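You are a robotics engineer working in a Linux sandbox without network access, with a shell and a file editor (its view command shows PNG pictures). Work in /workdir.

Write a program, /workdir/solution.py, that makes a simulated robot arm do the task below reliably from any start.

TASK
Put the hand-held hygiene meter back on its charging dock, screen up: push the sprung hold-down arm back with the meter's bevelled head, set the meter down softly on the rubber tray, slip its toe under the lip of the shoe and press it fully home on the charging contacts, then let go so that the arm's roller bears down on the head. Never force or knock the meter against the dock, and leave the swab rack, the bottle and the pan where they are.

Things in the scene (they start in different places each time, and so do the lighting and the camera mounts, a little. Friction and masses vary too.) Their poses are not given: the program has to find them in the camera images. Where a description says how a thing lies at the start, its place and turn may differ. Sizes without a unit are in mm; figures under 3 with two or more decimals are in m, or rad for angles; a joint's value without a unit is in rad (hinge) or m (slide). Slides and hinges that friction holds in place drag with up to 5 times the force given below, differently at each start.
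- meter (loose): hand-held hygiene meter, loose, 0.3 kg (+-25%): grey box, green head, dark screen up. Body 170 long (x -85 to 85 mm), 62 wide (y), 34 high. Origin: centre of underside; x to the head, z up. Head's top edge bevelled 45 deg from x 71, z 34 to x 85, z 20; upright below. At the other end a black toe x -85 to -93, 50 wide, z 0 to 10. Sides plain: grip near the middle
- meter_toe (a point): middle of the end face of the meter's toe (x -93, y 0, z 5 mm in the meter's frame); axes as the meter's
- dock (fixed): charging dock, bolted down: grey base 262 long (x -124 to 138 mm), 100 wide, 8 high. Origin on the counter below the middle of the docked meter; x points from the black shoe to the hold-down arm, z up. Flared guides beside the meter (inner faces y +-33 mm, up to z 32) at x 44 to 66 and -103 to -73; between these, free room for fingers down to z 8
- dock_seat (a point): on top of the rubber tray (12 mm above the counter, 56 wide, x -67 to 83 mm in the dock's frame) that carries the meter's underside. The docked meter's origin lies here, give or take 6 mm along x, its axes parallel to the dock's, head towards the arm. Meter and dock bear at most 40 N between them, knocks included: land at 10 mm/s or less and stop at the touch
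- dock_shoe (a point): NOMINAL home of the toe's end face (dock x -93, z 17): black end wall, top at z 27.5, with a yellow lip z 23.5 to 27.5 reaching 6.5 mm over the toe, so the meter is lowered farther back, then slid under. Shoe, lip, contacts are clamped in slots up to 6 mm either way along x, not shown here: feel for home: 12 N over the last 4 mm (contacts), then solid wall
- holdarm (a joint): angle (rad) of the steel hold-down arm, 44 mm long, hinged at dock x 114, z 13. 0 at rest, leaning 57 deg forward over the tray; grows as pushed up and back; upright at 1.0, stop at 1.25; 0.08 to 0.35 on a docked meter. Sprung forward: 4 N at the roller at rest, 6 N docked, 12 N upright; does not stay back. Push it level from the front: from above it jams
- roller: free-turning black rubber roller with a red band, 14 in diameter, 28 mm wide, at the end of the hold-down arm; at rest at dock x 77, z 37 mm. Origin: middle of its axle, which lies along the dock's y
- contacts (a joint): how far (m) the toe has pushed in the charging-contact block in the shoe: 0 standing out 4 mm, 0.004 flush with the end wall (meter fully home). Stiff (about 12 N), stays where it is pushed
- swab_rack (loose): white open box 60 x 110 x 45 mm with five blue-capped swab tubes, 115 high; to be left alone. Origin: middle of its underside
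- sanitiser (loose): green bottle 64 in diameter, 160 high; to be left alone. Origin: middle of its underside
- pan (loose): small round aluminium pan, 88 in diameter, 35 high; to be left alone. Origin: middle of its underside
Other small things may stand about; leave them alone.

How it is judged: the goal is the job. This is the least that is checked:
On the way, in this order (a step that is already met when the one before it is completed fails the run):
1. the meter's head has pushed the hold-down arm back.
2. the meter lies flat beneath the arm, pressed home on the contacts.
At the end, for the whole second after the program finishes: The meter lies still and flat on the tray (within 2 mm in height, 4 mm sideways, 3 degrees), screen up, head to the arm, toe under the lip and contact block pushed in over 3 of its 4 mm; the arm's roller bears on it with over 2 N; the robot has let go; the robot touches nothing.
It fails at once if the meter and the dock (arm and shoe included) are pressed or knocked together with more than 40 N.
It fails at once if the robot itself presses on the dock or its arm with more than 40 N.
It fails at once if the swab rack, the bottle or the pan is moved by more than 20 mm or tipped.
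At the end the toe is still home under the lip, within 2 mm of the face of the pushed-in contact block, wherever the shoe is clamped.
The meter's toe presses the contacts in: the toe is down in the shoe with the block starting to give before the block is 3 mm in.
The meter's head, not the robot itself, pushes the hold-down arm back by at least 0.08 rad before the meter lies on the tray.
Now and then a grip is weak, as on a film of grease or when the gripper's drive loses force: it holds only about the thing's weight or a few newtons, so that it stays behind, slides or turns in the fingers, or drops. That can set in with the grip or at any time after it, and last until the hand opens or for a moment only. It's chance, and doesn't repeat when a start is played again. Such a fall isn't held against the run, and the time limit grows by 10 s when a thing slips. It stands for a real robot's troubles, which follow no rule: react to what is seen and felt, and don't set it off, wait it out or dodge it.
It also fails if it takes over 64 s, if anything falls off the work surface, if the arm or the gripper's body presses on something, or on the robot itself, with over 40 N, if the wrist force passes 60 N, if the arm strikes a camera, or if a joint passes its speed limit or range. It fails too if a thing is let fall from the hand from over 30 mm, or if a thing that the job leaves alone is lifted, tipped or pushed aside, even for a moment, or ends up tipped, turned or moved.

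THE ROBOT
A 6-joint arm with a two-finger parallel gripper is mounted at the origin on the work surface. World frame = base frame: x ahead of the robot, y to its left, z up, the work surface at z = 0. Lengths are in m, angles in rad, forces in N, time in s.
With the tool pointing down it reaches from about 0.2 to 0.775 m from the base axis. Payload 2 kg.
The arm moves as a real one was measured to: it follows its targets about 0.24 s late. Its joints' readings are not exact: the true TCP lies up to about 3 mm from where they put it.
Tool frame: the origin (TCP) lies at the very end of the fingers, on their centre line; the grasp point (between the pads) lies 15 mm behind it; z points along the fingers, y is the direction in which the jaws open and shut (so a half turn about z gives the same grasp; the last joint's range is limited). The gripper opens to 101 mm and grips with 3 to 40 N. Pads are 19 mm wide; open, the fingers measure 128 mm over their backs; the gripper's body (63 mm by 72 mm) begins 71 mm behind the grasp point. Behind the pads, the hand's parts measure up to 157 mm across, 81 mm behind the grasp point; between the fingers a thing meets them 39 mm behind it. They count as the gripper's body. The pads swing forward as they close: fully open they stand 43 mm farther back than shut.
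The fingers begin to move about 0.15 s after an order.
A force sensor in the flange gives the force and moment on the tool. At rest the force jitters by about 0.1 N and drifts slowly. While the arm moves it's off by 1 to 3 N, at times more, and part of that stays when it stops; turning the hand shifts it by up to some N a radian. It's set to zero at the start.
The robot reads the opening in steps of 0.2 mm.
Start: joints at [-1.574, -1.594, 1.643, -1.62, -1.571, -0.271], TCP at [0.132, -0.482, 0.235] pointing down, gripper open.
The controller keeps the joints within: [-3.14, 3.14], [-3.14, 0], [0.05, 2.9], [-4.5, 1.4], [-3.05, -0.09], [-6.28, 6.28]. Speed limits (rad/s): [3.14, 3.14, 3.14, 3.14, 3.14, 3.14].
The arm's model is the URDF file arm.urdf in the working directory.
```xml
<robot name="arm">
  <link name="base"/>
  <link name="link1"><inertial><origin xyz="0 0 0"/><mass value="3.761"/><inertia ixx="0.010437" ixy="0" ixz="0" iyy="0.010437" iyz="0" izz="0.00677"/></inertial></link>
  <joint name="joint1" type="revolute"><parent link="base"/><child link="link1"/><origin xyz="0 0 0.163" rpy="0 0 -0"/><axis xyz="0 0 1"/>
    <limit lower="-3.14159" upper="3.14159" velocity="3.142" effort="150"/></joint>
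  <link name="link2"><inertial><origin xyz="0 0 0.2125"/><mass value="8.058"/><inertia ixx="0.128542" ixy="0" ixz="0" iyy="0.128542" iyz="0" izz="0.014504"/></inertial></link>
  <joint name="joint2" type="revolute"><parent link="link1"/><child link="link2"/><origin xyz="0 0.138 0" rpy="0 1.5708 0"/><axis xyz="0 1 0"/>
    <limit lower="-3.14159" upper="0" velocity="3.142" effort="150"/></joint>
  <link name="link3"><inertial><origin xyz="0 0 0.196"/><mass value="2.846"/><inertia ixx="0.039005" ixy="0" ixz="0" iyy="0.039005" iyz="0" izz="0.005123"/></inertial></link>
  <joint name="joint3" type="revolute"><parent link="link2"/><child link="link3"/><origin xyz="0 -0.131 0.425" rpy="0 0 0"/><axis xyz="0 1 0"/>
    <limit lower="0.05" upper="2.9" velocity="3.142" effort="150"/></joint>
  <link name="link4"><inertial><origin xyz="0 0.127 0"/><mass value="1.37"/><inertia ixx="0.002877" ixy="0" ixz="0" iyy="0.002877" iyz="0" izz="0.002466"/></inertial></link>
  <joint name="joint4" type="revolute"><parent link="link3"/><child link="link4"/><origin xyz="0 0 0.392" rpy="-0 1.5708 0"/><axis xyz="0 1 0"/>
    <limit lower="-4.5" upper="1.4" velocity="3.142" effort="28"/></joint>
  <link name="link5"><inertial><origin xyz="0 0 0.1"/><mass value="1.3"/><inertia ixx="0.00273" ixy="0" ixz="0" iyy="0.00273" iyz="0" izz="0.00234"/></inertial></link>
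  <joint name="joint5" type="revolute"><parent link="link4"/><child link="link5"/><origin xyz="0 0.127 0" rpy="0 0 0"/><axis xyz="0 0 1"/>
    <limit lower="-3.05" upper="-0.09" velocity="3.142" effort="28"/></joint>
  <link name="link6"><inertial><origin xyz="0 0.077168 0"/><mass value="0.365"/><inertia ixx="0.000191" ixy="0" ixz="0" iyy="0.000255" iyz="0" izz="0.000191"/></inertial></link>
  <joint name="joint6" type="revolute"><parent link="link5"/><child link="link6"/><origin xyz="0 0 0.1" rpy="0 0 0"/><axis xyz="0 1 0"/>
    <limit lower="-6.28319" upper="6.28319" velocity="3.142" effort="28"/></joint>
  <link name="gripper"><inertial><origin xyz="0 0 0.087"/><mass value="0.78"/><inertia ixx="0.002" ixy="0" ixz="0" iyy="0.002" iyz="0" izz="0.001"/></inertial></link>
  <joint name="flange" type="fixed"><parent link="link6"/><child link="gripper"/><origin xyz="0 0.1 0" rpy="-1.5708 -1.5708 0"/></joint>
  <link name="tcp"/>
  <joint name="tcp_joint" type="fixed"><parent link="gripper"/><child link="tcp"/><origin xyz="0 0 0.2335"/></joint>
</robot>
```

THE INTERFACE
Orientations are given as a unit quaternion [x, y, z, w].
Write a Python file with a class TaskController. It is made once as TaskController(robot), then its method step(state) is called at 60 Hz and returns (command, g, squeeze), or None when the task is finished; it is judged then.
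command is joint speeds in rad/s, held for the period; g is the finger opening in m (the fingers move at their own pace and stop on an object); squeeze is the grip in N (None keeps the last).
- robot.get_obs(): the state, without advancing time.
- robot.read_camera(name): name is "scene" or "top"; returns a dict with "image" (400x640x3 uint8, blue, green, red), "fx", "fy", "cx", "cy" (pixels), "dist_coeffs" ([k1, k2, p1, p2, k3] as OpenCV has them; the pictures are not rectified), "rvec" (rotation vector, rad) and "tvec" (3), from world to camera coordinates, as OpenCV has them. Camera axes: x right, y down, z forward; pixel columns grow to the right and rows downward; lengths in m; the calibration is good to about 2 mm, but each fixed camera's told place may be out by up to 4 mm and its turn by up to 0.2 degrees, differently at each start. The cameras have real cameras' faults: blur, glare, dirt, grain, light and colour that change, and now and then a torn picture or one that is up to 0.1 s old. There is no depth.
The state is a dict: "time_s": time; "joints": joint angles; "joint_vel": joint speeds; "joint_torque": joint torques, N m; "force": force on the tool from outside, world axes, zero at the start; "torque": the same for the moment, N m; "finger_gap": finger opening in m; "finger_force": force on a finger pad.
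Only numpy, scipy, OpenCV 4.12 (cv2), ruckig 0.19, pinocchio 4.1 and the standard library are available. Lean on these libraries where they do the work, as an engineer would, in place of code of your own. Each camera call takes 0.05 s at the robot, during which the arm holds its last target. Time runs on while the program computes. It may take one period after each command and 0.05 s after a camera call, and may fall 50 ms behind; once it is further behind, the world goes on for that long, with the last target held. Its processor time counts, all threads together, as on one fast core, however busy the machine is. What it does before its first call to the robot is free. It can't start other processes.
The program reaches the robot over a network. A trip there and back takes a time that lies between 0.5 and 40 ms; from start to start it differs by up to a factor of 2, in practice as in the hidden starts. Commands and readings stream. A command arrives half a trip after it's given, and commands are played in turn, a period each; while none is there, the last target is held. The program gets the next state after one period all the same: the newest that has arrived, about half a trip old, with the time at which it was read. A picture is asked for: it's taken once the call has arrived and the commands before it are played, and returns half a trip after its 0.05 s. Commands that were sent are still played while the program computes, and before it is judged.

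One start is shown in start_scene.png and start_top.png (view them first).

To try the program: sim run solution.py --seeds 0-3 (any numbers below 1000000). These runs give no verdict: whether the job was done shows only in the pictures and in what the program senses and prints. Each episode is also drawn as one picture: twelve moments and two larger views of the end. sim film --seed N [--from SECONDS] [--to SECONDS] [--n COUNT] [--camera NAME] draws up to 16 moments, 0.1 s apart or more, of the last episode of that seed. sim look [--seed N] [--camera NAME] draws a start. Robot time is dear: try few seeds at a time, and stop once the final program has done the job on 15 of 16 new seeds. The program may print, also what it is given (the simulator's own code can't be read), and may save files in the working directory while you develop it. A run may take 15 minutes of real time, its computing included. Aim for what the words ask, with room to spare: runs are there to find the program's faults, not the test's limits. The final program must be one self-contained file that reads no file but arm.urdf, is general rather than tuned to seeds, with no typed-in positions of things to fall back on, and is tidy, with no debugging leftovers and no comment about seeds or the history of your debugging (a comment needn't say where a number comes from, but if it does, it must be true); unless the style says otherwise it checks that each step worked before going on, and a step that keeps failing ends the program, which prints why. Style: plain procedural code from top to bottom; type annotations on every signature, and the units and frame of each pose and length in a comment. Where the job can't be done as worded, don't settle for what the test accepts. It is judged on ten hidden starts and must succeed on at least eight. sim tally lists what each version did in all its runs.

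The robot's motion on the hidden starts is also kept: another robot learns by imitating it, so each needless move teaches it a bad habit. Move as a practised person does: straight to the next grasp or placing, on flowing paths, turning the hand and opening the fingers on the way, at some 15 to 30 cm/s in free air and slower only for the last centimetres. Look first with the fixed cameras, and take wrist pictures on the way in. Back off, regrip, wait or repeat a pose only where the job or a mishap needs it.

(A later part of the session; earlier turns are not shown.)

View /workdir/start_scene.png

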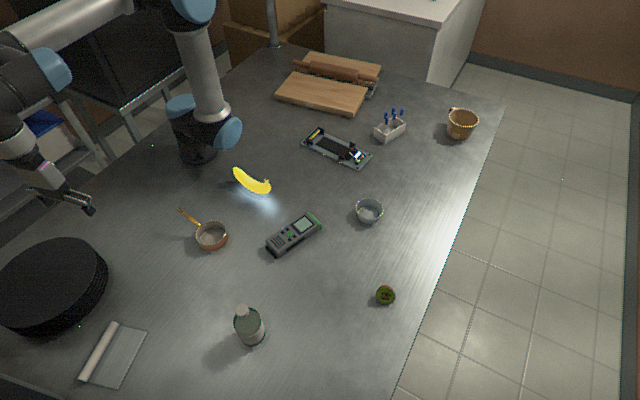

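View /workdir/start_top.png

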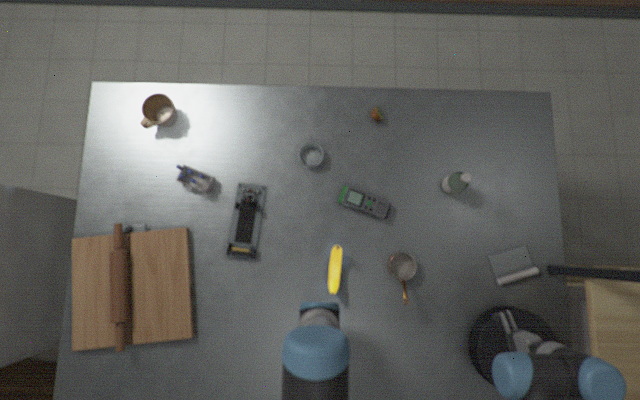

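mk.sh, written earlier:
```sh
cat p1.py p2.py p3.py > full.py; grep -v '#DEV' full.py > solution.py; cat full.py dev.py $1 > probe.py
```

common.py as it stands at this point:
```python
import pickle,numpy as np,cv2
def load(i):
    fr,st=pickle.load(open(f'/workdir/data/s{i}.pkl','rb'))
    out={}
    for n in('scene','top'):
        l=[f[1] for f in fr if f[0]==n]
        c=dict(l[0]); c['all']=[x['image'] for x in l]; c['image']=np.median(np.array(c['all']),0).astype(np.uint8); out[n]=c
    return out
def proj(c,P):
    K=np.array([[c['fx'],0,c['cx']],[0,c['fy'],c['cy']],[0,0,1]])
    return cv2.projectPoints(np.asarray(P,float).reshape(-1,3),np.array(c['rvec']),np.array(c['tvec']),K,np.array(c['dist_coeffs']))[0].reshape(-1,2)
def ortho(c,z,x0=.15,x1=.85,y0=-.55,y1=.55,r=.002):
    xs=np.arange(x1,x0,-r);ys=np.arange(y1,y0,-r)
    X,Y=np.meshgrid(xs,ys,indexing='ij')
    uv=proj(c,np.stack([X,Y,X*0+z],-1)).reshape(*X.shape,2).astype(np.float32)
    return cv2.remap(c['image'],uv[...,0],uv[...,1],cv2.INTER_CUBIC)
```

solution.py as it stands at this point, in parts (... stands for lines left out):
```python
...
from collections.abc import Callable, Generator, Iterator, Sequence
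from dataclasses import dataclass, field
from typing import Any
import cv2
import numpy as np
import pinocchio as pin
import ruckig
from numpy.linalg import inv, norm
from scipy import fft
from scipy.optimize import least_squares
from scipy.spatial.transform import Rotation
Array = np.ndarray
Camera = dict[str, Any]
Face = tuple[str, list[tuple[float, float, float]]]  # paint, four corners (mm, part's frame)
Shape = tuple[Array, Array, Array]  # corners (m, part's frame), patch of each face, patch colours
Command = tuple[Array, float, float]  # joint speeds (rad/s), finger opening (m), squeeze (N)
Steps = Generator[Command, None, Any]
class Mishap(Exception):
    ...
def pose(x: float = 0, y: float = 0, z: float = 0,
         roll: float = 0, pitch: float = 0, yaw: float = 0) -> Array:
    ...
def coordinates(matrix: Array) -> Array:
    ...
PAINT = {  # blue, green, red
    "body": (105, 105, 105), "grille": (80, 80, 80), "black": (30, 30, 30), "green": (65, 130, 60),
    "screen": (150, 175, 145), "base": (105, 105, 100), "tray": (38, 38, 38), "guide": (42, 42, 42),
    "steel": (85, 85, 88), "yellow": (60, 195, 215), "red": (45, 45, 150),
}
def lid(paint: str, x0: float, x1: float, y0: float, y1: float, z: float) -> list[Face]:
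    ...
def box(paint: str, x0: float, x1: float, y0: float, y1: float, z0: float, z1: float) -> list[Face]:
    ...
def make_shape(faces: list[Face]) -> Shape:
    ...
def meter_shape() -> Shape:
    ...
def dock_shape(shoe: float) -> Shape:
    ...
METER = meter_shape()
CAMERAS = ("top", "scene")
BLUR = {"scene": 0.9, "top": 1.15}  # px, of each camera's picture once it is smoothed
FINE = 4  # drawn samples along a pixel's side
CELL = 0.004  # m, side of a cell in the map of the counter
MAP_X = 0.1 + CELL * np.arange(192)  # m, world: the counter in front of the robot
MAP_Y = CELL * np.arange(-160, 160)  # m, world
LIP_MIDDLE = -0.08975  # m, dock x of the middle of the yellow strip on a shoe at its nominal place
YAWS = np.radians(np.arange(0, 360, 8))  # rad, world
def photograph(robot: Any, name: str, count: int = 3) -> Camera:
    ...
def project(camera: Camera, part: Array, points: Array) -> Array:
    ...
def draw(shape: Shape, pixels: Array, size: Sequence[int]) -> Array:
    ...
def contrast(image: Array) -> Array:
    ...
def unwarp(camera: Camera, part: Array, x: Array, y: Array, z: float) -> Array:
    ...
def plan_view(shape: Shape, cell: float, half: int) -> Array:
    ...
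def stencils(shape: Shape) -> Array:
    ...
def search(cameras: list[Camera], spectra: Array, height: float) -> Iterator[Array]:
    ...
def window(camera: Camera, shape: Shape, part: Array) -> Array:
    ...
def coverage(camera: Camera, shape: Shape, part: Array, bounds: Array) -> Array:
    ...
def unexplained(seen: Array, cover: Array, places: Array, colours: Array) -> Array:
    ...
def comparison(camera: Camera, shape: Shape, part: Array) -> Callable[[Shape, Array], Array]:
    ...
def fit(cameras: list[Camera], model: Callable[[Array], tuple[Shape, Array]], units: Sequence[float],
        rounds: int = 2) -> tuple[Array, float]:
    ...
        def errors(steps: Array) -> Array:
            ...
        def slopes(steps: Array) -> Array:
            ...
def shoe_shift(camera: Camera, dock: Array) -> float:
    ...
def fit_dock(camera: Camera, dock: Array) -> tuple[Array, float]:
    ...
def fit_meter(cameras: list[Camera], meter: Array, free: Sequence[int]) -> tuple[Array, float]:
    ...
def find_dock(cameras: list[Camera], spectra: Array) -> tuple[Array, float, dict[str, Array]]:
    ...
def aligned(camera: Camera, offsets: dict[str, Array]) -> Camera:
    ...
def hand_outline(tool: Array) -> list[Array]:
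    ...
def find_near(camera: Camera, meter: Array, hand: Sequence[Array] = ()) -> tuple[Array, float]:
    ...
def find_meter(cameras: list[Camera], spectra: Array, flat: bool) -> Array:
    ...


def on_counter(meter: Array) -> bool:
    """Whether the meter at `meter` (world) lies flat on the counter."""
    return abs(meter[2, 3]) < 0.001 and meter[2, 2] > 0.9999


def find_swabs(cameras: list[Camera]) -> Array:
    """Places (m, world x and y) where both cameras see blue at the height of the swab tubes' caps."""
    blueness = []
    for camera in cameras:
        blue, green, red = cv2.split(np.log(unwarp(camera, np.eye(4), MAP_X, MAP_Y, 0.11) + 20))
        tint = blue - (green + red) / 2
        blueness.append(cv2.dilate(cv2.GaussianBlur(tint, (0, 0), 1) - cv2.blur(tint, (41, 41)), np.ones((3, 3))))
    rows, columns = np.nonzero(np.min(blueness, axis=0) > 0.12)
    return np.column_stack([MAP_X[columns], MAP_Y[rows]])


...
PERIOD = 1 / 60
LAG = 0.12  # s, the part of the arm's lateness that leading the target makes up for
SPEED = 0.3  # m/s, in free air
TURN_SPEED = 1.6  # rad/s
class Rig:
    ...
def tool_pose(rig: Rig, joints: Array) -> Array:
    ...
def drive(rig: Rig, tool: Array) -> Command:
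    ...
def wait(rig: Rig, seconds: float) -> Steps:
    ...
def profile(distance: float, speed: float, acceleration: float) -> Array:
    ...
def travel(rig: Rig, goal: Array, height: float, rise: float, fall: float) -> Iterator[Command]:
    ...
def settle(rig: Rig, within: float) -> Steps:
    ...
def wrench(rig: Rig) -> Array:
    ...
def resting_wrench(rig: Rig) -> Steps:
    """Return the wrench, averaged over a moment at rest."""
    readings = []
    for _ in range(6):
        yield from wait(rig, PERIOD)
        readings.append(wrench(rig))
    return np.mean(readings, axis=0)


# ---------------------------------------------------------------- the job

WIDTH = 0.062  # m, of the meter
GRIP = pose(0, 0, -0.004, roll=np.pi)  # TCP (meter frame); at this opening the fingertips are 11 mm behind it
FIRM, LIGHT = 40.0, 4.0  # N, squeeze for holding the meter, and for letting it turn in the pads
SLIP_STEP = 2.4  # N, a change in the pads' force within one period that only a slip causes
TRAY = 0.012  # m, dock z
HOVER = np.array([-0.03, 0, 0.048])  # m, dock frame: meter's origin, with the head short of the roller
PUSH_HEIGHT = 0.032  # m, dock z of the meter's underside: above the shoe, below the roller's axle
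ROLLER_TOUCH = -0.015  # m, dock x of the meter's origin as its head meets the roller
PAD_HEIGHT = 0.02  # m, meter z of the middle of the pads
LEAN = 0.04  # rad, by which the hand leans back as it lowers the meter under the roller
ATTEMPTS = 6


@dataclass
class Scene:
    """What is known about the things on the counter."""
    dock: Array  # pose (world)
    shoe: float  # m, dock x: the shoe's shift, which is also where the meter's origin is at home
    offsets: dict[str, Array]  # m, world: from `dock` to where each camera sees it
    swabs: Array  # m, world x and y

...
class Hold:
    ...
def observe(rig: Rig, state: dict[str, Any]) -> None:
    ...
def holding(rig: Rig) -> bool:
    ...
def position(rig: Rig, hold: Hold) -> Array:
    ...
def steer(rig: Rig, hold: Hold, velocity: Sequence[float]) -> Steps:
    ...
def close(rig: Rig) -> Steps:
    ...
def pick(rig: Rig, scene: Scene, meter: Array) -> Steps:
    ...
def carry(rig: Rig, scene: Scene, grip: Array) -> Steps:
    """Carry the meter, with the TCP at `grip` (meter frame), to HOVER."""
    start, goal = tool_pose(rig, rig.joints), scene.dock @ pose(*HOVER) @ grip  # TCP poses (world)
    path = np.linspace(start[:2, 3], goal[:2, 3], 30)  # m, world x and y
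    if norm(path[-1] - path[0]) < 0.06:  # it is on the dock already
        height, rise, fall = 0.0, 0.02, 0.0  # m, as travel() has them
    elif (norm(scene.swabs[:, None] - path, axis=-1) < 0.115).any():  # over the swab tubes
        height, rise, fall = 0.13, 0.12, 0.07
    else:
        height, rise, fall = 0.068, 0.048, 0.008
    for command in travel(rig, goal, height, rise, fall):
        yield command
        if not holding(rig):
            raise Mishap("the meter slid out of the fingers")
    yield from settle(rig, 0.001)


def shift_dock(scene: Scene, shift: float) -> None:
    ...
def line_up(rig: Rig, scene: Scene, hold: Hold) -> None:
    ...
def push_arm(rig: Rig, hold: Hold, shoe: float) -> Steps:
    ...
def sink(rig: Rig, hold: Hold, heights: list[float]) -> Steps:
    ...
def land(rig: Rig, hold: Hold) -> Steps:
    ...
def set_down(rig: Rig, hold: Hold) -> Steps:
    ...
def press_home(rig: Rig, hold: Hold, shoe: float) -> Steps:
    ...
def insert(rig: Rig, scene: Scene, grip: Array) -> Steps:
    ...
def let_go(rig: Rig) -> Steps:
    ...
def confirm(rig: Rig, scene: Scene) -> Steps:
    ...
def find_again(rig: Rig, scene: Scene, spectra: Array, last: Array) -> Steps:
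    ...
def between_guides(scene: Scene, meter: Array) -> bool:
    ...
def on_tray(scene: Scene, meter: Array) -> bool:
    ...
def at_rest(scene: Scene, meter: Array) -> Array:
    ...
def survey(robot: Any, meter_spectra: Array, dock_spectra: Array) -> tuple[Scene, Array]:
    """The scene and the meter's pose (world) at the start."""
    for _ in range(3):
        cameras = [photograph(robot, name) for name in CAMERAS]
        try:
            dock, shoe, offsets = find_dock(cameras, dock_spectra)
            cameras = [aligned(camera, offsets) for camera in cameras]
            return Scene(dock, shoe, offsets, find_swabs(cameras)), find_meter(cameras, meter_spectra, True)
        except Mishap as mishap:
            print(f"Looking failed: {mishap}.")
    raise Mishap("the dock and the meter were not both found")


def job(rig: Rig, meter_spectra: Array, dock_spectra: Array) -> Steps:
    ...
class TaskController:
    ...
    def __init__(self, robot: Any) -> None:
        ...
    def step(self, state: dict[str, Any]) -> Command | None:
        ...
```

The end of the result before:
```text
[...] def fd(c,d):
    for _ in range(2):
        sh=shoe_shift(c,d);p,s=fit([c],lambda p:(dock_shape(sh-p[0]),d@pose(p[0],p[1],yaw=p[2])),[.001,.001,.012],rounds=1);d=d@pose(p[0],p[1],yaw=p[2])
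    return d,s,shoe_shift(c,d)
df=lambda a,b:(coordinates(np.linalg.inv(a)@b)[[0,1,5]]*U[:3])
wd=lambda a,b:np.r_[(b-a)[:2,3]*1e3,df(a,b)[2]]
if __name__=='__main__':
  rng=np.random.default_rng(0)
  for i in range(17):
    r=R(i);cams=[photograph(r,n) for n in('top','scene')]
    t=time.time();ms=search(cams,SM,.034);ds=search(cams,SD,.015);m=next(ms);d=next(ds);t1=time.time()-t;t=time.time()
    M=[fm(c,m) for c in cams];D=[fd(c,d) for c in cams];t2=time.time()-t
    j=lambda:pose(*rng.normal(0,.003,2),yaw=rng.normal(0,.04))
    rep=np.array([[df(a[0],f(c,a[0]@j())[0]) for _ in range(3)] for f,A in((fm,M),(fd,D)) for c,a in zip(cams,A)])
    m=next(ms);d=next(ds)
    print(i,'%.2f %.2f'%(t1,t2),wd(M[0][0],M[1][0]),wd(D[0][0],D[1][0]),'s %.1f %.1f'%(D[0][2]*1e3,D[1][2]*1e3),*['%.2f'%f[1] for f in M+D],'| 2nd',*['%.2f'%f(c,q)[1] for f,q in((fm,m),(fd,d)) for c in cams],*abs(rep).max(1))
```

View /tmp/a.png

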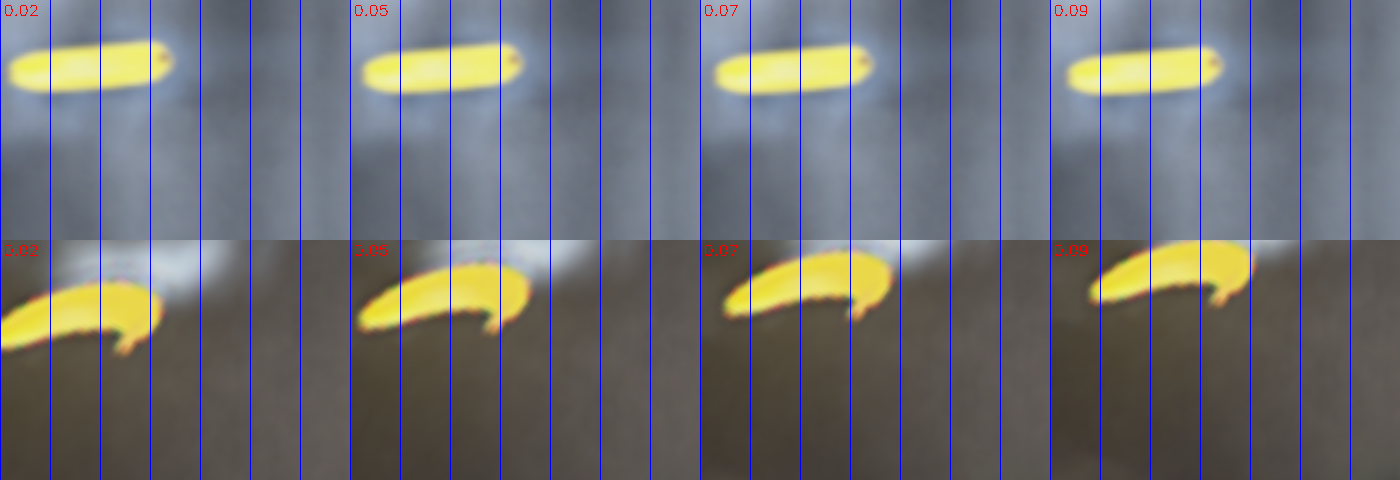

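```bash
cd /workdir && cp solution.py old_solution.py && python - <<'E'
import re
def sub(f, pairs):
    s=open(f).read()
    for a,b in pairs:
        assert s.count(a)==1,(f,a,s.count(a))
        s=s.replace(a,b)
    open(f,'w').write(s)
s=open('p1.py').read(); i=s.index('def find_swabs'); open('p1.py','w').write(s[:i])
s=open('p3.py').read(); i=s.index('    path = np.linspace(start'); j=s.index('    for command in travel(rig, goal, height')
s=s[:i]+'''    if norm((goal - start)[:2, 3]) < 0.06:  # it is on the dock already
        height, rise, fall = 0.0, 0.02, 0.0  # m, as travel() has them
    else:
        height, rise, fall = CARRY_HEIGHT, 0.075, 0.035
'''+s[j:]
open('p3.py','w').write(s)
sub('p3.py',[("    swabs: Array  # m, world x and y\n",""),(", find_swabs(cameras))",")"),
("HOVER = ","CARRY_HEIGHT = 0.125  # m, world z of the TCP: takes the meter over the swab tubes and anything lower\nHOVER = "),
('"""What is known about the things on the counter."""','"""What is known about the dock."""')])
E
sh mk.sh; grep -n -i "swab" solution.py; sed -n 362,376p solution.py
cat > t22.py <<'E'
import pickle,glob
from solution import *
np.set_printoptions(suppress=True,precision=3,linewidth=200)
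SD=stencils(dock_shape(0));SM=stencils(METER)
class R:
    def __init__(s,i): s.f=pickle.load(open(f'data/s{i}.pkl','rb'))[0]
    def read_camera(s,n):
        k=[i for i,f in enumerate(s.f) if f[0]==n][0];return s.f.pop(k)[1]
model=pin.buildModelFromUrdf('arm.urdf')
pts=np.array([(x,y,0,1) for x in np.linspace(-.093,.085,12) for y in(-.031,.031)]).T
sets=[[photograph(r,n) for n in CAMERAS] for r in map(R,range(17))]
for f in sorted(glob.glob('data/r_23*.pkl')+glob.glob('data/r_24*.pkl')):
    sets.append([dict(c,image=c['image'].astype(np.float32)) for i,c in pickle.load(open(f,'rb'))[2][:2]])
for i,C in enumerate(sets):
    dock,shoe,off=find_dock(C,SD);C=[aligned(c,off) for c in C];m=find_meter(C,SM,True)
    g=[]
    for c in C:
        b,gr,r=cv2.split(np.log(unwarp(c,np.eye(4),MAP_X,MAP_Y,0.12)+20));t=2*gr-b-r;t=cv2.GaussianBlur(t,(0,0),5)-cv2.blur(t,(61,61));g.append(t)
    s=np.min(g,0);s[MAP_Y>-0.3]=-1;r_,c_=np.unravel_index(s.argmax(),s.shape);B=np.array([MAP_X[c_],MAP_Y[r_]])
    rig=Rig(None,model,model.createData());rig.joints=np.array([-1.574,-1.594,1.643,-1.62,-1.571,-0.271])
    t=tool_pose(rig,rig.joints);grip=max((GRIP,GRIP@pose(yaw=np.pi)),key=lambda o:(m@o)[:3,0]@t[:3,0])
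    list(travel(rig,m@grip,0,0,.06));act=tool_pose(rig,rig.joints);T=[];j=rig.joints.copy();Q=[]
    for _ in travel(rig,dock@pose(*HOVER)@grip,CARRY_HEIGHT,.075,.035): Q.append(rig.joints)
    for q in Q+[Q[-1]]*30:
        j=j+(q-j)*PERIOD/0.13;T.append((tool_pose(rig,j)@inv(grip)@pts)[:3])
    T=np.array(T);hi=np.nonzero(T[:,2].min(1)>0.117)[0]
    d=norm(T[:,:2]-B[None,:,None],axis=1).min(1)-.032
    print(i,'sideways below 117: up %.0f down %.0f mm'%(1e3*norm((T[hi[0]]-T[0])[:2],axis=0).max(),1e3*norm((T[hi[-1]]-T[-1])[:2],axis=0).max()),'t %.1f'%(len(Q)/60),'bottle',B,'gap start %.0f min %.0f end %.0f'%(d[0]*1e3,d.min()*1e3,d[-1]*1e3))
E
python t22.py
```

```text
488:CARRY_HEIGHT = 0.125  # m, world z of the TCP: takes the meter over the swab tubes and anything lower
        if not on_counter(meter):  # roll is measured poorly, so only a marked one is believed
            rolled, rolled_misfit = fit_meter(cameras, meter, range(6))
            if abs(rolled[2, 1]) > 0.12 and rolled_misfit < 0.9 * misfit:
                meter, misfit = rolled, rolled_misfit
        if misfit < 0.4 and np.mean([find_near(camera, meter)[1] for camera in cameras]) > 0.52:
            return meter
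    raise Mishap("no meter is to be seen lying screen up")


def on_counter(meter: Array) -> bool:
    """Whether the meter at `meter` (world) lies flat on the counter."""
    return abs(meter[2, 3]) < 0.001 and meter[2, 2] > 0.9999



0 sideways below 117: up 34 down 4 mm t 2.9 bottle [ 0.472 -0.42 ] gap start 303 min 303 end 592
1 sideways below 117: up 28 down 4 mm t 3.2 bottle [ 0.608 -0.448] gap start 539 min 226 end 226
2 sideways below 117: up 32 down 4 mm t 3.1 bottle [ 0.58  -0.408] gap start 186 min 185 end 532
3 sideways below 117: up 27 down 4 mm t 2.8 bottle [ 0.608 -0.404] gap start 168 min 167 end 548
4 sideways below 117: up 28 down 3 mm t 3.5 bottle [ 0.548 -0.4  ] gap start 592 min 216 end 216
5 sideways below 117: up 26 down 3 mm t 3.1 bottle [ 0.624 -0.428] gap start 451 min 81 end 81
6 sideways below 117: up 27 down 4 mm t 3.2 bottle [ 0.632 -0.432] gap start 133 min 132 end 657
7 sideways below 117: up 28 down 4 mm t 3.4 bottle [ 0.552 -0.436] gap start 659 min 183 end 183
8 sideways below 117: up 27 down 4 mm t 2.9 bottle [ 0.504 -0.4  ] gap start 147 min 147 end 500
9 sideways below 117: up 30 down 4 mm t 2.5 bottle [ 0.556 -0.428] gap start 479 min 249 end 249
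10 sideways below 117: up 27 down 4 mm t 2.7 bottle [ 0.572 -0.404] gap start 70 min 70 end 430
11 sideways below 117: up 27 down 4 mm t 3.7 bottle [ 0.484 -0.44 ] gap start 620 min 46 end 46
12 sideways below 117: up 25 down 4 mm t 3.1 bottle [ 0.484 -0.436] gap start 205 min 205 end 561
13 sideways below 117: up 29 down 4 mm t 3.0 bottle [ 0.56 -0.42] gap start 557 min 186 end 186
14 sideways below 117: up 35 down 4 mm t 2.7 bottle [ 0.544 -0.408] gap start 423 min 218 end 218
15 sideways below 117: up 28 down 4 mm t 3.0 bottle [ 0.564 -0.468] gap start 121 min 121 end 574
16 sideways below 117: up 28 down 4 mm t 3.0 bottle [ 0.548 -0.432] gap start 500 min 147 end 147
17 sideways below 117: up 30 down 4 mm t 2.5 bottle [ 0.552 -0.428] gap start 478 min 248 end 248
18 sideways below 117: up 29 down 4 mm t 3.0 bottle [ 0.56 -0.42] gap start 557 min 186 end 186
19 sideways below 117: up 27 down 4 mm t 3.7 bottle [ 0.484 -0.44 ] gap start 620 min 46 end 46
20 sideways below 117: up 28 down 4 mm t 3.0 bottle [ 0.564 -0.468] gap start 121 min 121 end 574
21 sideways below 117: up 34 down 4 mm t 2.9 bottle [ 0.472 -0.42 ] gap start 304 min 304 end 592
22 sideways below 117: up 35 down 4 mm t 2.7 bottle [ 0.54  -0.408] gap start 424 min 217 end 217
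23 sideways below 117: up 34 down 4 mm t 2.9 bottle [ 0.472 -0.42 ] gap start 304 min 304 end 592
24 sideways below 117: up 28 down 4 mm t 3.0 bottle [ 0.548 -0.432] gap start 499 min 147 end 147
25 sideways below 117: up 28 down 4 mm t 2.9 bottle [ 0.604 -0.4  ] gap start 24 min 24 end 429
26 sideways below 117: up 30 down 4 mm t 2.8 bottle [ 0.6   -0.384] gap start 528 min 187 end 187
27 sideways below 117: up 25 down 3 mm t 3.8 bottle [ 0.556 -0.448] gap start 704 min 92 end 92
28 sideways below 117: up 29 down 4 mm t 3.6 bottle [ 0.524 -0.492] gap start 679 min 144 end 144
29 sideways below 117: up 33 down 4 mm t 3.0 bottle [ 0.548 -0.396] gap start 92 min 92 end 564
30 sideways below 117: up 34 down 4 mm t 2.8 bottle [ 0.544 -0.456] gap start 534 min 238 end 238
31 sideways below 117: up 28 down 4 mm t 3.0 bottle [ 0.56  -0.424] gap start 81 min 81 end 492
```

```bash
cd /workdir && sed -i 's/CARRY_HEIGHT, 0.075, 0.035/CARRY_HEIGHT, 0.095, 0.035/' p3.py && sed -i 's/CARRY_HEIGHT,.075/CARRY_HEIGHT,.095/' t22.py && python - <<'E'
s=open('p1.py').read().rstrip('\n')+'\n'
t=open('p2.py').read().lstrip('\n')
open('p1.py','w').write(s);open('p2.py','w').write('\n\n'+t)
E
sh mk.sh; diff old_solution.py solution.py; awk 'length>120' solution.py; python t22.py | cut -c1-50 | head -6; sim run solution.py --seeds 20 ; sim run solution.py --seeds 200-204
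```

```text
376,386d375
< def find_swabs(cameras: list[Camera]) -> Array:
<     """Places (m, world x and y) where both cameras see blue at the height of the swab tubes' caps."""
<     blueness = []
<     for camera in cameras:
<         blue, green, red = cv2.split(np.log(unwarp(camera, np.eye(4), MAP_X, MAP_Y, 0.11) + 20))
<         tint = blue - (green + red) / 2
<         blueness.append(cv2.dilate(cv2.GaussianBlur(tint, (0, 0), 1) - cv2.blur(tint, (41, 41)), np.ones((3, 3))))
<     rows, columns = np.nonzero(np.min(blueness, axis=0) > 0.12)
<     return np.column_stack([MAP_X[columns], MAP_Y[rows]])
< 
< 
496a486
> CARRY_HEIGHT = 0.125  # m, world z of the TCP: takes the meter over the swab tubes and anything lower
507c497
<     """What is known about the things on the counter."""
---
>     """What is known about the dock."""
511d500
<     swabs: Array  # m, world x and y
598,599c587
<     path = np.linspace(start[:2, 3], goal[:2, 3], 30)  # m, world x and y
<     if norm(path[-1] - path[0]) < 0.06:  # it is on the dock already
---
>     if norm((goal - start)[:2, 3]) < 0.06:  # it is on the dock already
601,602d588
<     elif (norm(scene.swabs[:, None] - path, axis=-1) < 0.115).any():  # over the swab tubes
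<         height, rise, fall = 0.13, 0.12, 0.07
604c590
<         height, rise, fall = 0.068, 0.048, 0.008
---
>         height, rise, fall = CARRY_HEIGHT, 0.095, 0.035
815c801
<             return Scene(dock, shoe, offsets, find_swabs(cameras)), find_meter(cameras, meter_spectra, True)
---
>             return Scene(dock, shoe, offsets), find_meter(cameras, meter_spectra, True)
0 sideways below 117: up 19 down 4 mm t 3.0 bottle
1 sideways below 117: up 16 down 4 mm t 3.3 bottle
2 sideways below 117: up 18 down 4 mm t 3.2 bottle
3 sideways below 117: up 15 down 4 mm t 2.8 bottle
4 sideways below 117: up 16 down 3 mm t 3.6 bottle
5 sideways below 117: up 15 down 3 mm t 3.1 bottle
seed 20: ran (18.19 s, 0.33 s of it while the program computed)
  peaks (forces smoothed over 0.04 s; joint_speed as a share of its limit): {'wrist_N': 19.21, 'joint_speed': 0.54}
  printed:
    The meter is docked.
seed 20 drawn, picture: /workdir/pics/film_67_20.png
1 run
seed 200: ran (17.07 s, 0.36 s of it while the program computed)
  peaks (forces smoothed over 0.04 s; joint_speed as a share of its limit): {'wrist_N': 19.97, 'joint_speed': 0.4}
  printed:
    The meter is docked.
seed 201: ran (17.54 s, 0.33 s of it while the program computed)
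  peaks (forces smoothed over 0.04 s; joint_speed as a share of its limit): {'wrist_N': 20.45, 'joint_speed': 0.42}
  printed:
    The meter is docked.
seed 202: ran (16.67 s, 0.41 s of it while the program computed)
  peaks (forces smoothed over 0.04 s; joint_speed as a share of its limit): {'wrist_N': 20.51, 'joint_speed': 0.25}
  printed:
    The meter is docked.
seed 203: ran (15.98 s, 0.4 s of it while the program computed)
  peaks (forces smoothed over 0.04 s; joint_speed as a share of its limit): {'wrist_N': 18.91, 'joint_speed': 0.71}
  printed:
    The meter is docked.
seed 204: ran (17.03 s, 0.45 s of it while the program computed)
  peaks (forces smoothed over 0.04 s; joint_speed as a share of its limit): {'wrist_N': 20.11, 'joint_speed': 0.47}
  printed:
    The meter is docked.
seed 200 drawn, picture: /workdir/pics/film_72_200.png
seed 201 drawn, picture: /workdir/pics/film_72_201.png
seed 202 drawn, picture: /workdir/pics/film_72_202.png
seed 203 drawn, picture: /workdir/pics/film_72_203.png
seed 204 drawn, picture: /workdir/pics/film_72_204.png
5 run
```

```bash
cd /workdir && sim run solution.py --seeds 205-210 | grep -v drawn; sim tally | tail -1
```

View /workdir/pics/film_67_20.png

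```text
seed 205: ran (17.06 s, 0.36 s of it while the program computed)
  peaks (forces smoothed over 0.04 s; joint_speed as a share of its limit): {'wrist_N': 19.66, 'joint_speed': 0.39}
  printed:
    The meter is docked.
seed 206: ran (17.46 s, 0.47 s of it while the program computed)
  peaks (forces smoothed over 0.04 s; joint_speed as a share of its limit): {'wrist_N': 19.94, 'joint_speed': 0.61}
  printed:
    The meter is docked.
seed 207: ran (17.0 s, 0.53 s of it while the program computed)
  peaks (forces smoothed over 0.04 s; joint_speed as a share of its limit): {'wrist_N': 21.72, 'joint_speed': 0.48}
  printed:
    The meter is docked.
seed 208: ran (17.44 s, 0.31 s of it while the program computed)
  peaks (forces smoothed over 0.04 s; joint_speed as a share of its limit): {'wrist_N': 19.96, 'joint_speed': 0.37}
  printed:
    The meter is docked.
seed 209: ran (18.54 s, 0.35 s of it while the program computed)
  peaks (forces smoothed over 0.04 s; joint_speed as a share of its limit): {'wrist_N': 19.71, 'joint_speed': 0.4}
  printed:
    The meter is docked.
seed 210: ran (17.32 s, 0.32 s of it while the program computed)
  peaks (forces smoothed over 0.04 s; joint_speed as a share of its limit): {'wrist_N': 19.15, 'joint_speed': 0.52}
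  printed:
    The meter is docked.
6 run
version 15, solution.py as it stands: 12 runs, on seeds 20,200-210; peak wrist force 22 N, highest fall 0 mm, largest shift of a thing to be left alone 0 mm
```

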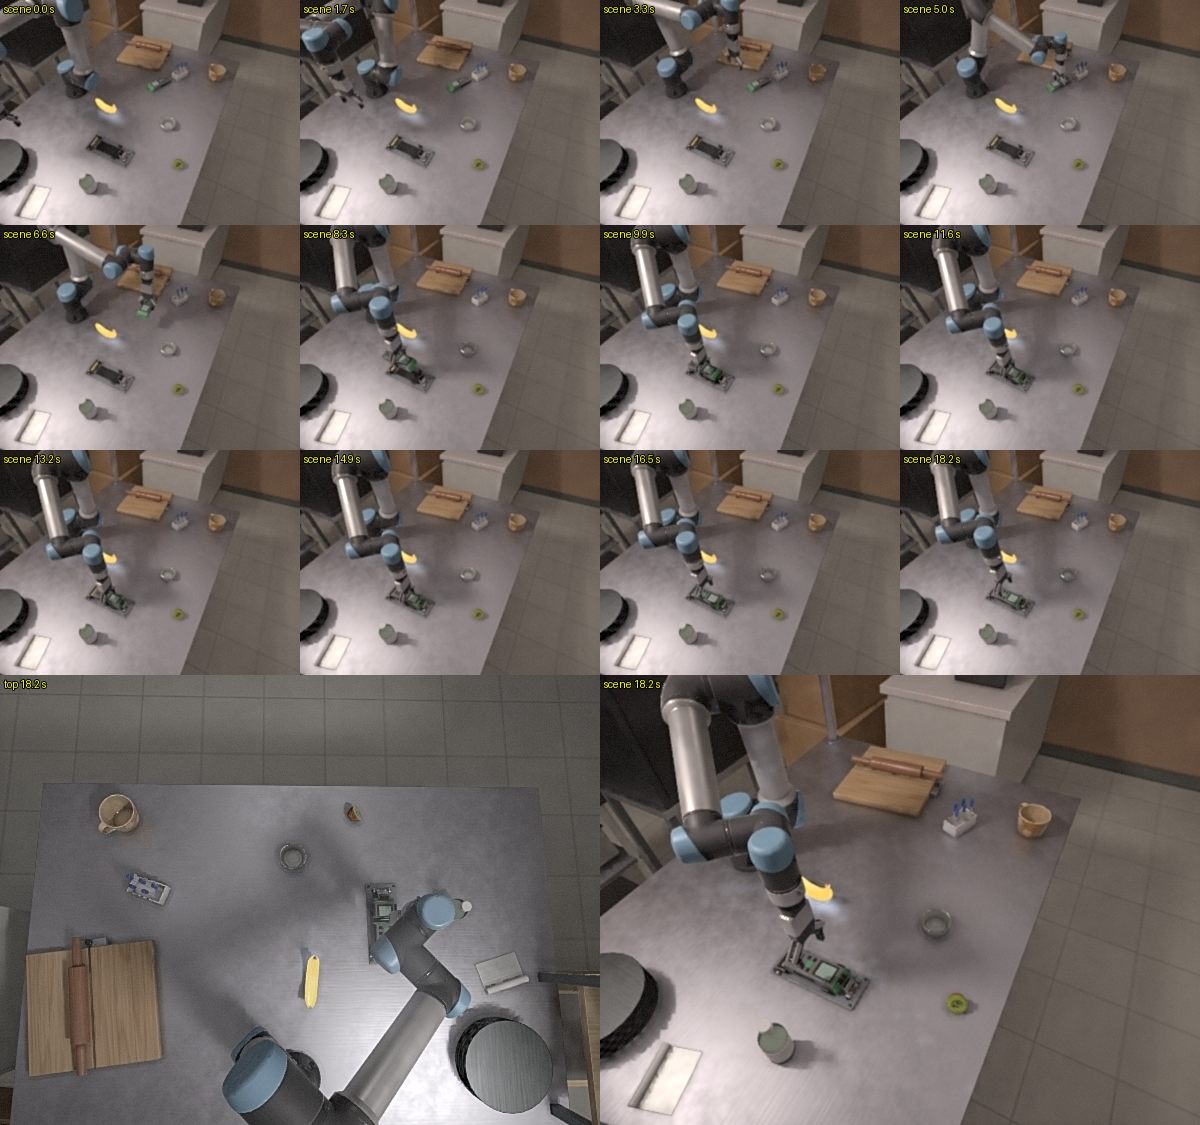

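```bash
cd /workdir && cat > t23.py <<'E'
import pickle,glob
from solution import *
for f in sorted(glob.glob('data/r_2[2-4]*.pkl')):
    LOG=pickle.load(open(f,'rb'))[0]
    rig=Rig(None,None,None);ev=[];prev=None
    for l in LOG:
        ph,st=l[:2];was=rig.slipped;observe(rig,st)
        if ph not in('carry','push_arm','land','press_home'): 
            if ph in('pick','close','close_gently'): rig.slipped=False
        elif rig.slipped and not was: ev.append('%s@%.1f(%.0f>%.0f)'%(ph,st['time_s'],prev['finger_force'],st['finger_force']))
        prev=st
    n=sum(1 for a,b in zip(LOG,LOG[1:]) if b[0]=='find_again' and a[0]!='find_again')
    print(f,'%.0fs'%LOG[-1][1]['time_s'],'recoveries',n,ev)
E
python t23.py
```

```bash
cd /workdir && sim run solution.py --seeds 211-215 | grep -v drawn; sim tally | tail -2
```

```text
data/r_221656.pkl 16s recoveries 0 ['carry@4.8(3>45)']
data/r_221892.pkl 21s recoveries 1 ['carry@4.0(2>44)', 'press_home@18.6(4>42)']
data/r_222264.pkl 25s recoveries 1 ['carry@3.9(3>45)', 'press_home@22.1(3>43)']
data/r_223344.pkl 41s recoveries 3 ['carry@4.9(2>45)', 'press_home@20.7(2>44)', 'press_home@30.0(4>42)', 'press_home@38.9(4>42)']
data/r_224822.pkl 15s recoveries 0 ['carry@3.8(2>41)']
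data/r_224839.pkl 15s recoveries 0 ['carry@4.8(3>45)']
data/r_225420.pkl 26s recoveries 1 ['carry@4.9(2>45)', 'carry@17.7(9>39)']
data/r_226163.pkl 42s recoveries 3 ['carry@4.0(2>44)', 'carry@15.8(16>39)', 'carry@23.1(23>38)', 'carry@33.6(16>31)']
data/r_228821.pkl 15s recoveries 0 []
data/r_228843.pkl 14s recoveries 0 []
data/r_228889.pkl 16s recoveries 0 []
data/r_229347.pkl 26s recoveries 2 []
data/r_229413.pkl 14s recoveries 0 []
data/r_232177.pkl 15s recoveries 0 []
data/r_232291.pkl 16s recoveries 0 []
data/r_232303.pkl 17s recoveries 0 []
data/r_232854.pkl 15s recoveries 0 []
data/r_233200.pkl 36s recoveries 2 ['carry@18.6(46>49)']
data/r_233248.pkl 22s recoveries 1 ['carry@5.5(44>38)']
data/r_234536.pkl 16s recoveries 0 []
data/r_234560.pkl 16s recoveries 0 []
data/r_234603.pkl 15s recoveries 0 []
data/r_234992.pkl 27s recoveries 1 []
data/r_235157.pkl 17s recoveries 0 []
data/r_236145.pkl 21s recoveries 1 ['carry@7.9(44>0)']
data/r_237488.pkl 31s recoveries 5 ['carry@6.4(45>0)']
data/r_238937.pkl 30s recoveries 2 ['carry@5.8(45>30)', 'carry@13.7(45>0)']
data/r_240027.pkl 25s recoveries 2 ['carry@6.0(46>0)']
```

```text
seed 211: ran (19.91 s, 0.28 s of it while the program computed)
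  peaks (forces smoothed over 0.04 s; joint_speed as a share of its limit): {'wrist_N': 22.56, 'joint_speed': 0.61}
  printed:
    Attempt 1 failed at 13.4 s: the toe stopped short of the end wall.
    The meter is docked.
seed 212: ran (17.47 s, 0.49 s of it while the program computed)
  peaks (forces smoothed over 0.04 s; joint_speed as a share of its limit): {'wrist_N': 19.34, 'joint_speed': 0.54}
  printed:
    The meter is docked.
seed 213: ran (17.67 s, 0.35 s of it while the program computed)
  peaks (forces smoothed over 0.04 s; joint_speed as a share of its limit): {'wrist_N': 20.03, 'joint_speed': 0.66}
  printed:
    The meter is docked.
seed 214: ran (16.46 s, 0.37 s of it while the program computed)
  peaks (forces smoothed over 0.04 s; joint_speed as a share of its limit): {'wrist_N': 19.17, 'joint_speed': 0.39}
  printed:
    The meter is docked.
seed 215: ran (16.82 s, 0.32 s of it while the program computed)
  peaks (forces smoothed over 0.04 s; joint_speed as a share of its limit): {'wrist_N': 20.28, 'joint_speed': 0.49}
  printed:
    The meter is docked.
5 run
version 14, solution.py: 16 runs, on seeds 100-115; peak wrist force 22 N, highest fall 0 mm, largest shift of a thing to be left alone 0 mm
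version 15, solution.py as it stands: 17 runs, on seeds 20,200-215; peak wrist force 23 N, highest fall 0 mm, largest shift of a thing to be left alone 0 mm
```

```bash
cd /workdir && python - <<'E'
import pickle,glob
from solution import *
for f in ['229347','233200','233248','234992']:
    LOG=pickle.load(open(f'data/r_{f}.pkl','rb'))[0];rig=Rig(None,None,None);ev=[];pp=None
    for l in LOG:
        ph,st=l[:2];was=rig.slipped;prev=rig.state;observe(rig,st)
        if pp in('carry','push_arm','land','press_home','job') and rig.slipped and not was: ev.append('%s@%.1f(%.0f>%.0f)'%(pp,st['time_s'],prev['finger_force'],st['finger_force']))
        if pp=='pick' : rig.slipped=False
        pp=ph
    print(f,ev,[ '%.1f'%b[1]['time_s'] for a,b in zip(LOG,LOG[1:]) if b[0]=='find_again' and a[0]!='find_again'])
import cv2
t=[]
for s in range(200,216):
    im=cv2.imread(sorted(glob.glob(f'pics/film_*_{s}.png'))[-1]);b=im[675:,600:][80:420,140:500].copy();cv2.putText(b,str(s),(5,20),0,0.7,(0,255,255),2);t.append(b)
cv2.imwrite('/tmp/m0.png',np.vstack([np.hstack(t[i:i+4]) for i in range(0,16,4)]))
E
sim film --seed 211 --from 11 --to 19.9 --n 16 --camera scene; ls pics/*211*
```

View /tmp/m0.png

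```text
229347 ['job@18.6(0>0)', 'job@23.2(0>0)'] ['12.9', '22.2']
233200 ['carry@18.6(46>49)'] ['12.1', '21.2']
233248 ['carry@5.5(44>38)'] ['5.7']
234992 ['push_arm@9.6(46>54)'] ['11.5']
picture: /workdir/pics/part_4_211.png
pics/film_83_211.png
pics/part_4_211.png
```

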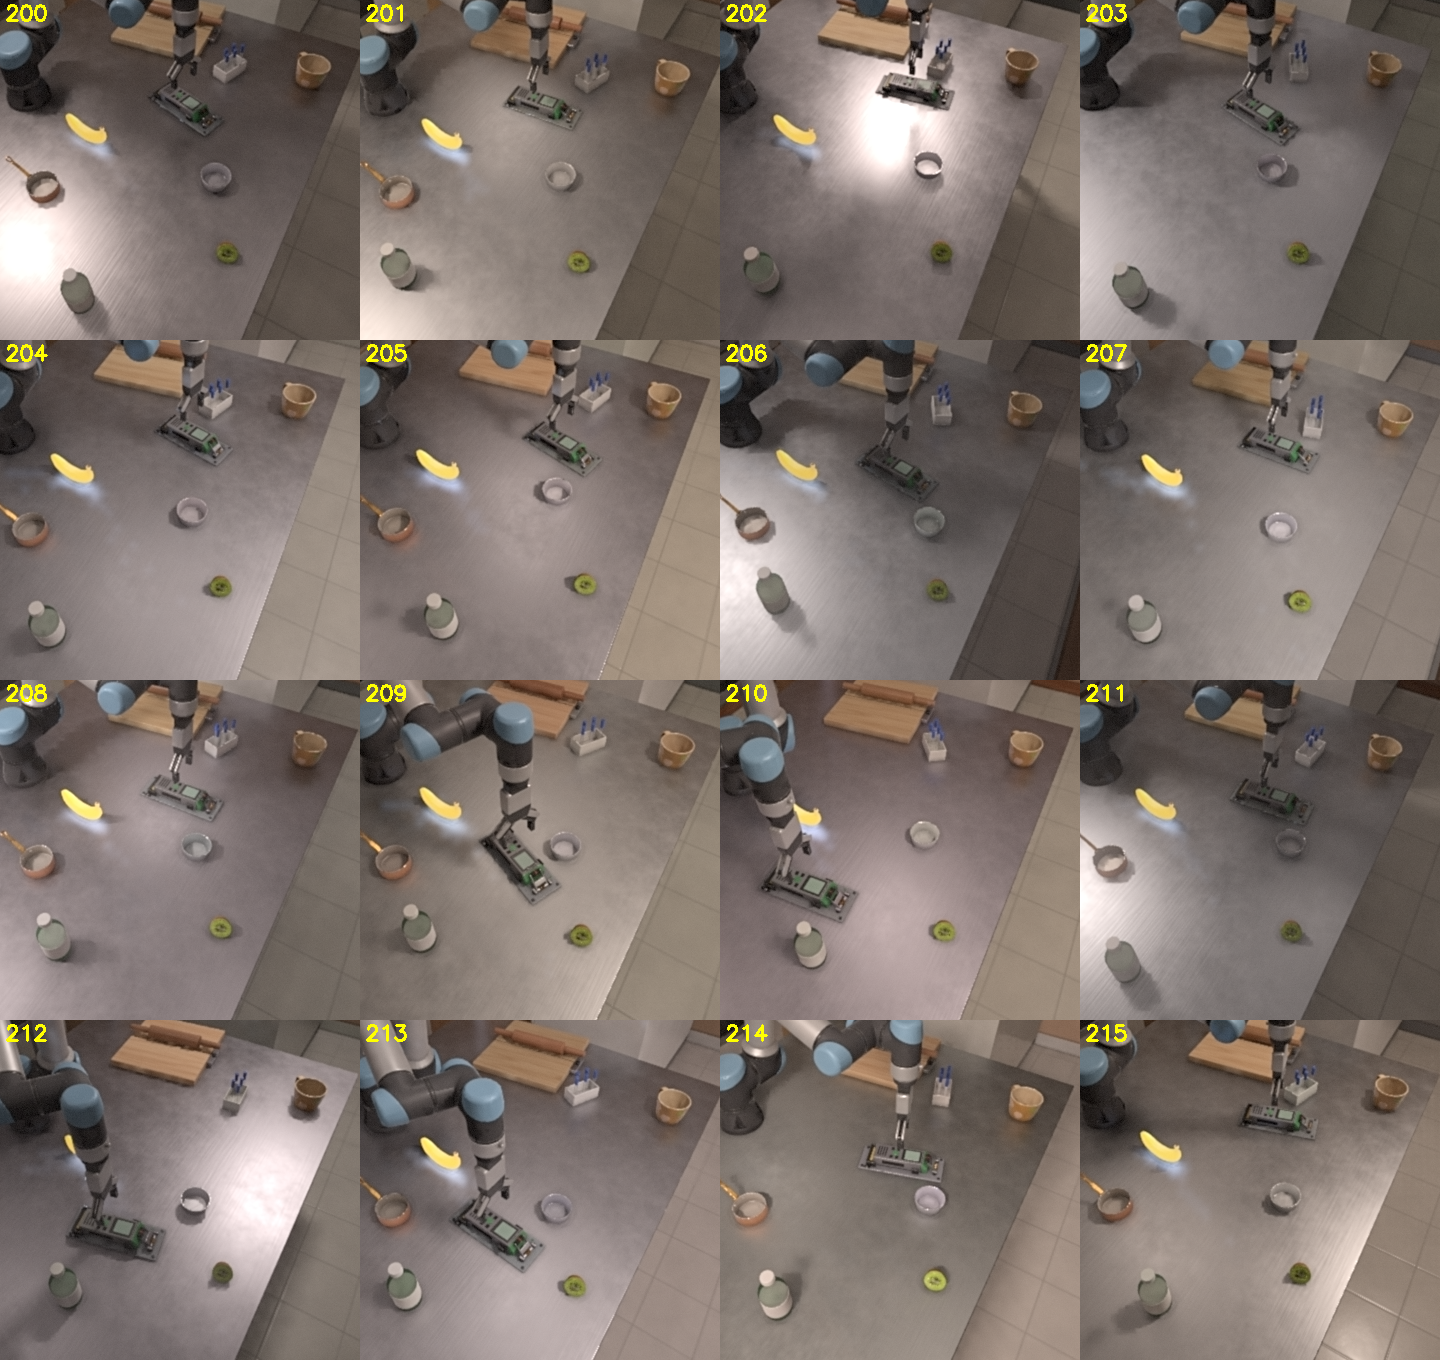

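View /workdir/pics/part_4_211.png

```bash
cd /workdir && rm -f old_solution.py; grep -n -i "seed\|#DEV\|debug" solution.py; awk 'length>120' solution.py; python - <<'E'
import ast
src=open('solution.py').read();t=ast.parse(src)
names={n.id for n in ast.walk(t) if isinstance(n,ast.Name) and isinstance(n.ctx,ast.Load)}
for n in t.body:
    if isinstance(n,(ast.Import,ast.ImportFrom)): d=[a.asname or a.name for a in n.names]
    elif isinstance(n,(ast.FunctionDef,ast.ClassDef)): d=[n.name]
    elif isinstance(n,ast.Assign): d=[x.id for x in ast.walk(n.targets[0]) if isinstance(x,ast.Name)]
    else: d=[]
    for x in d:
        if x not in names: print('unused',x)
for n in ast.walk(t):
    if isinstance(n,ast.FunctionDef) and (n.returns is None or any(a.annotation is None and a.arg!='self' for a in n.args.args)): print('annot',n.name)
E
sim tally | tail -1
```

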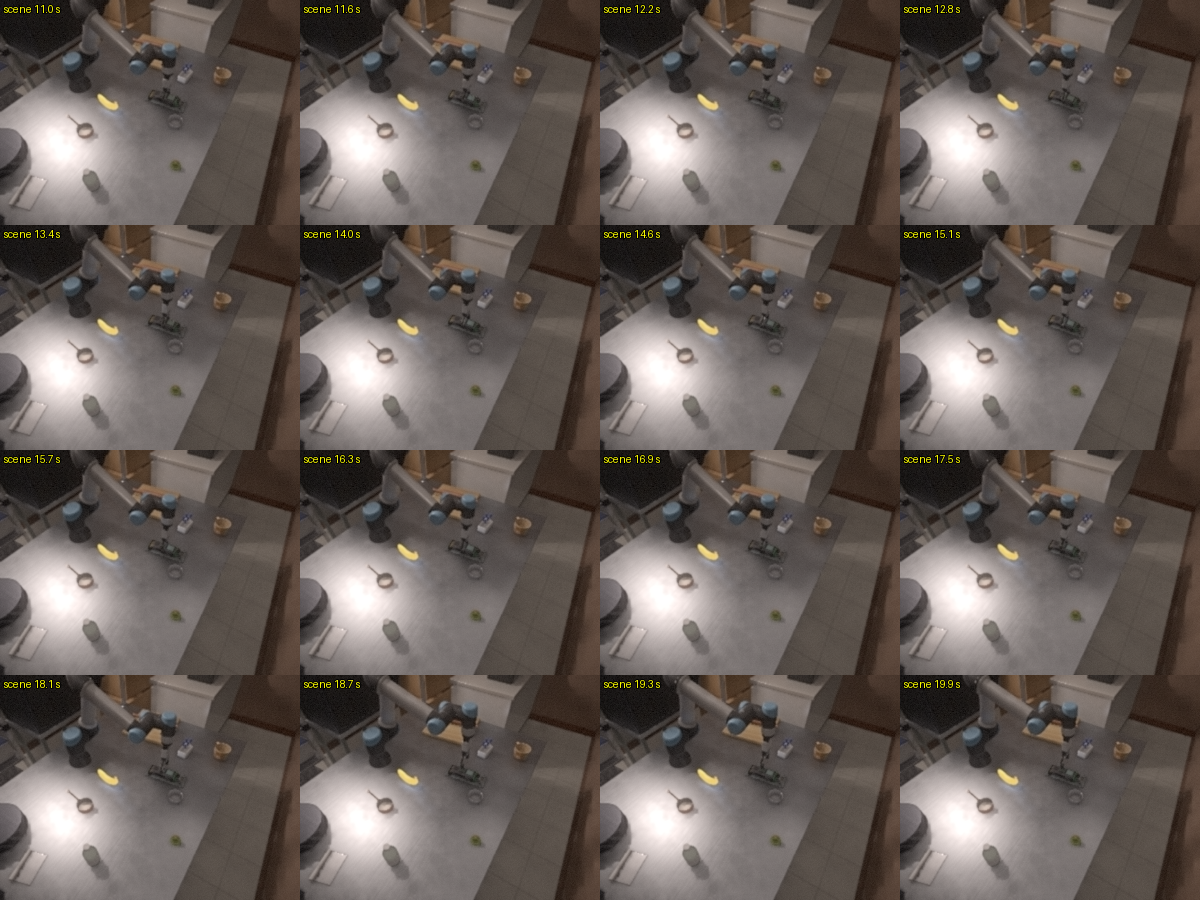

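```text
unused TaskController
version 15, solution.py as it stands: 17 runs, on seeds 20,200-215; peak wrist force 23 N, highest fall 0 mm, largest shift of a thing to be left alone 0 mm
```

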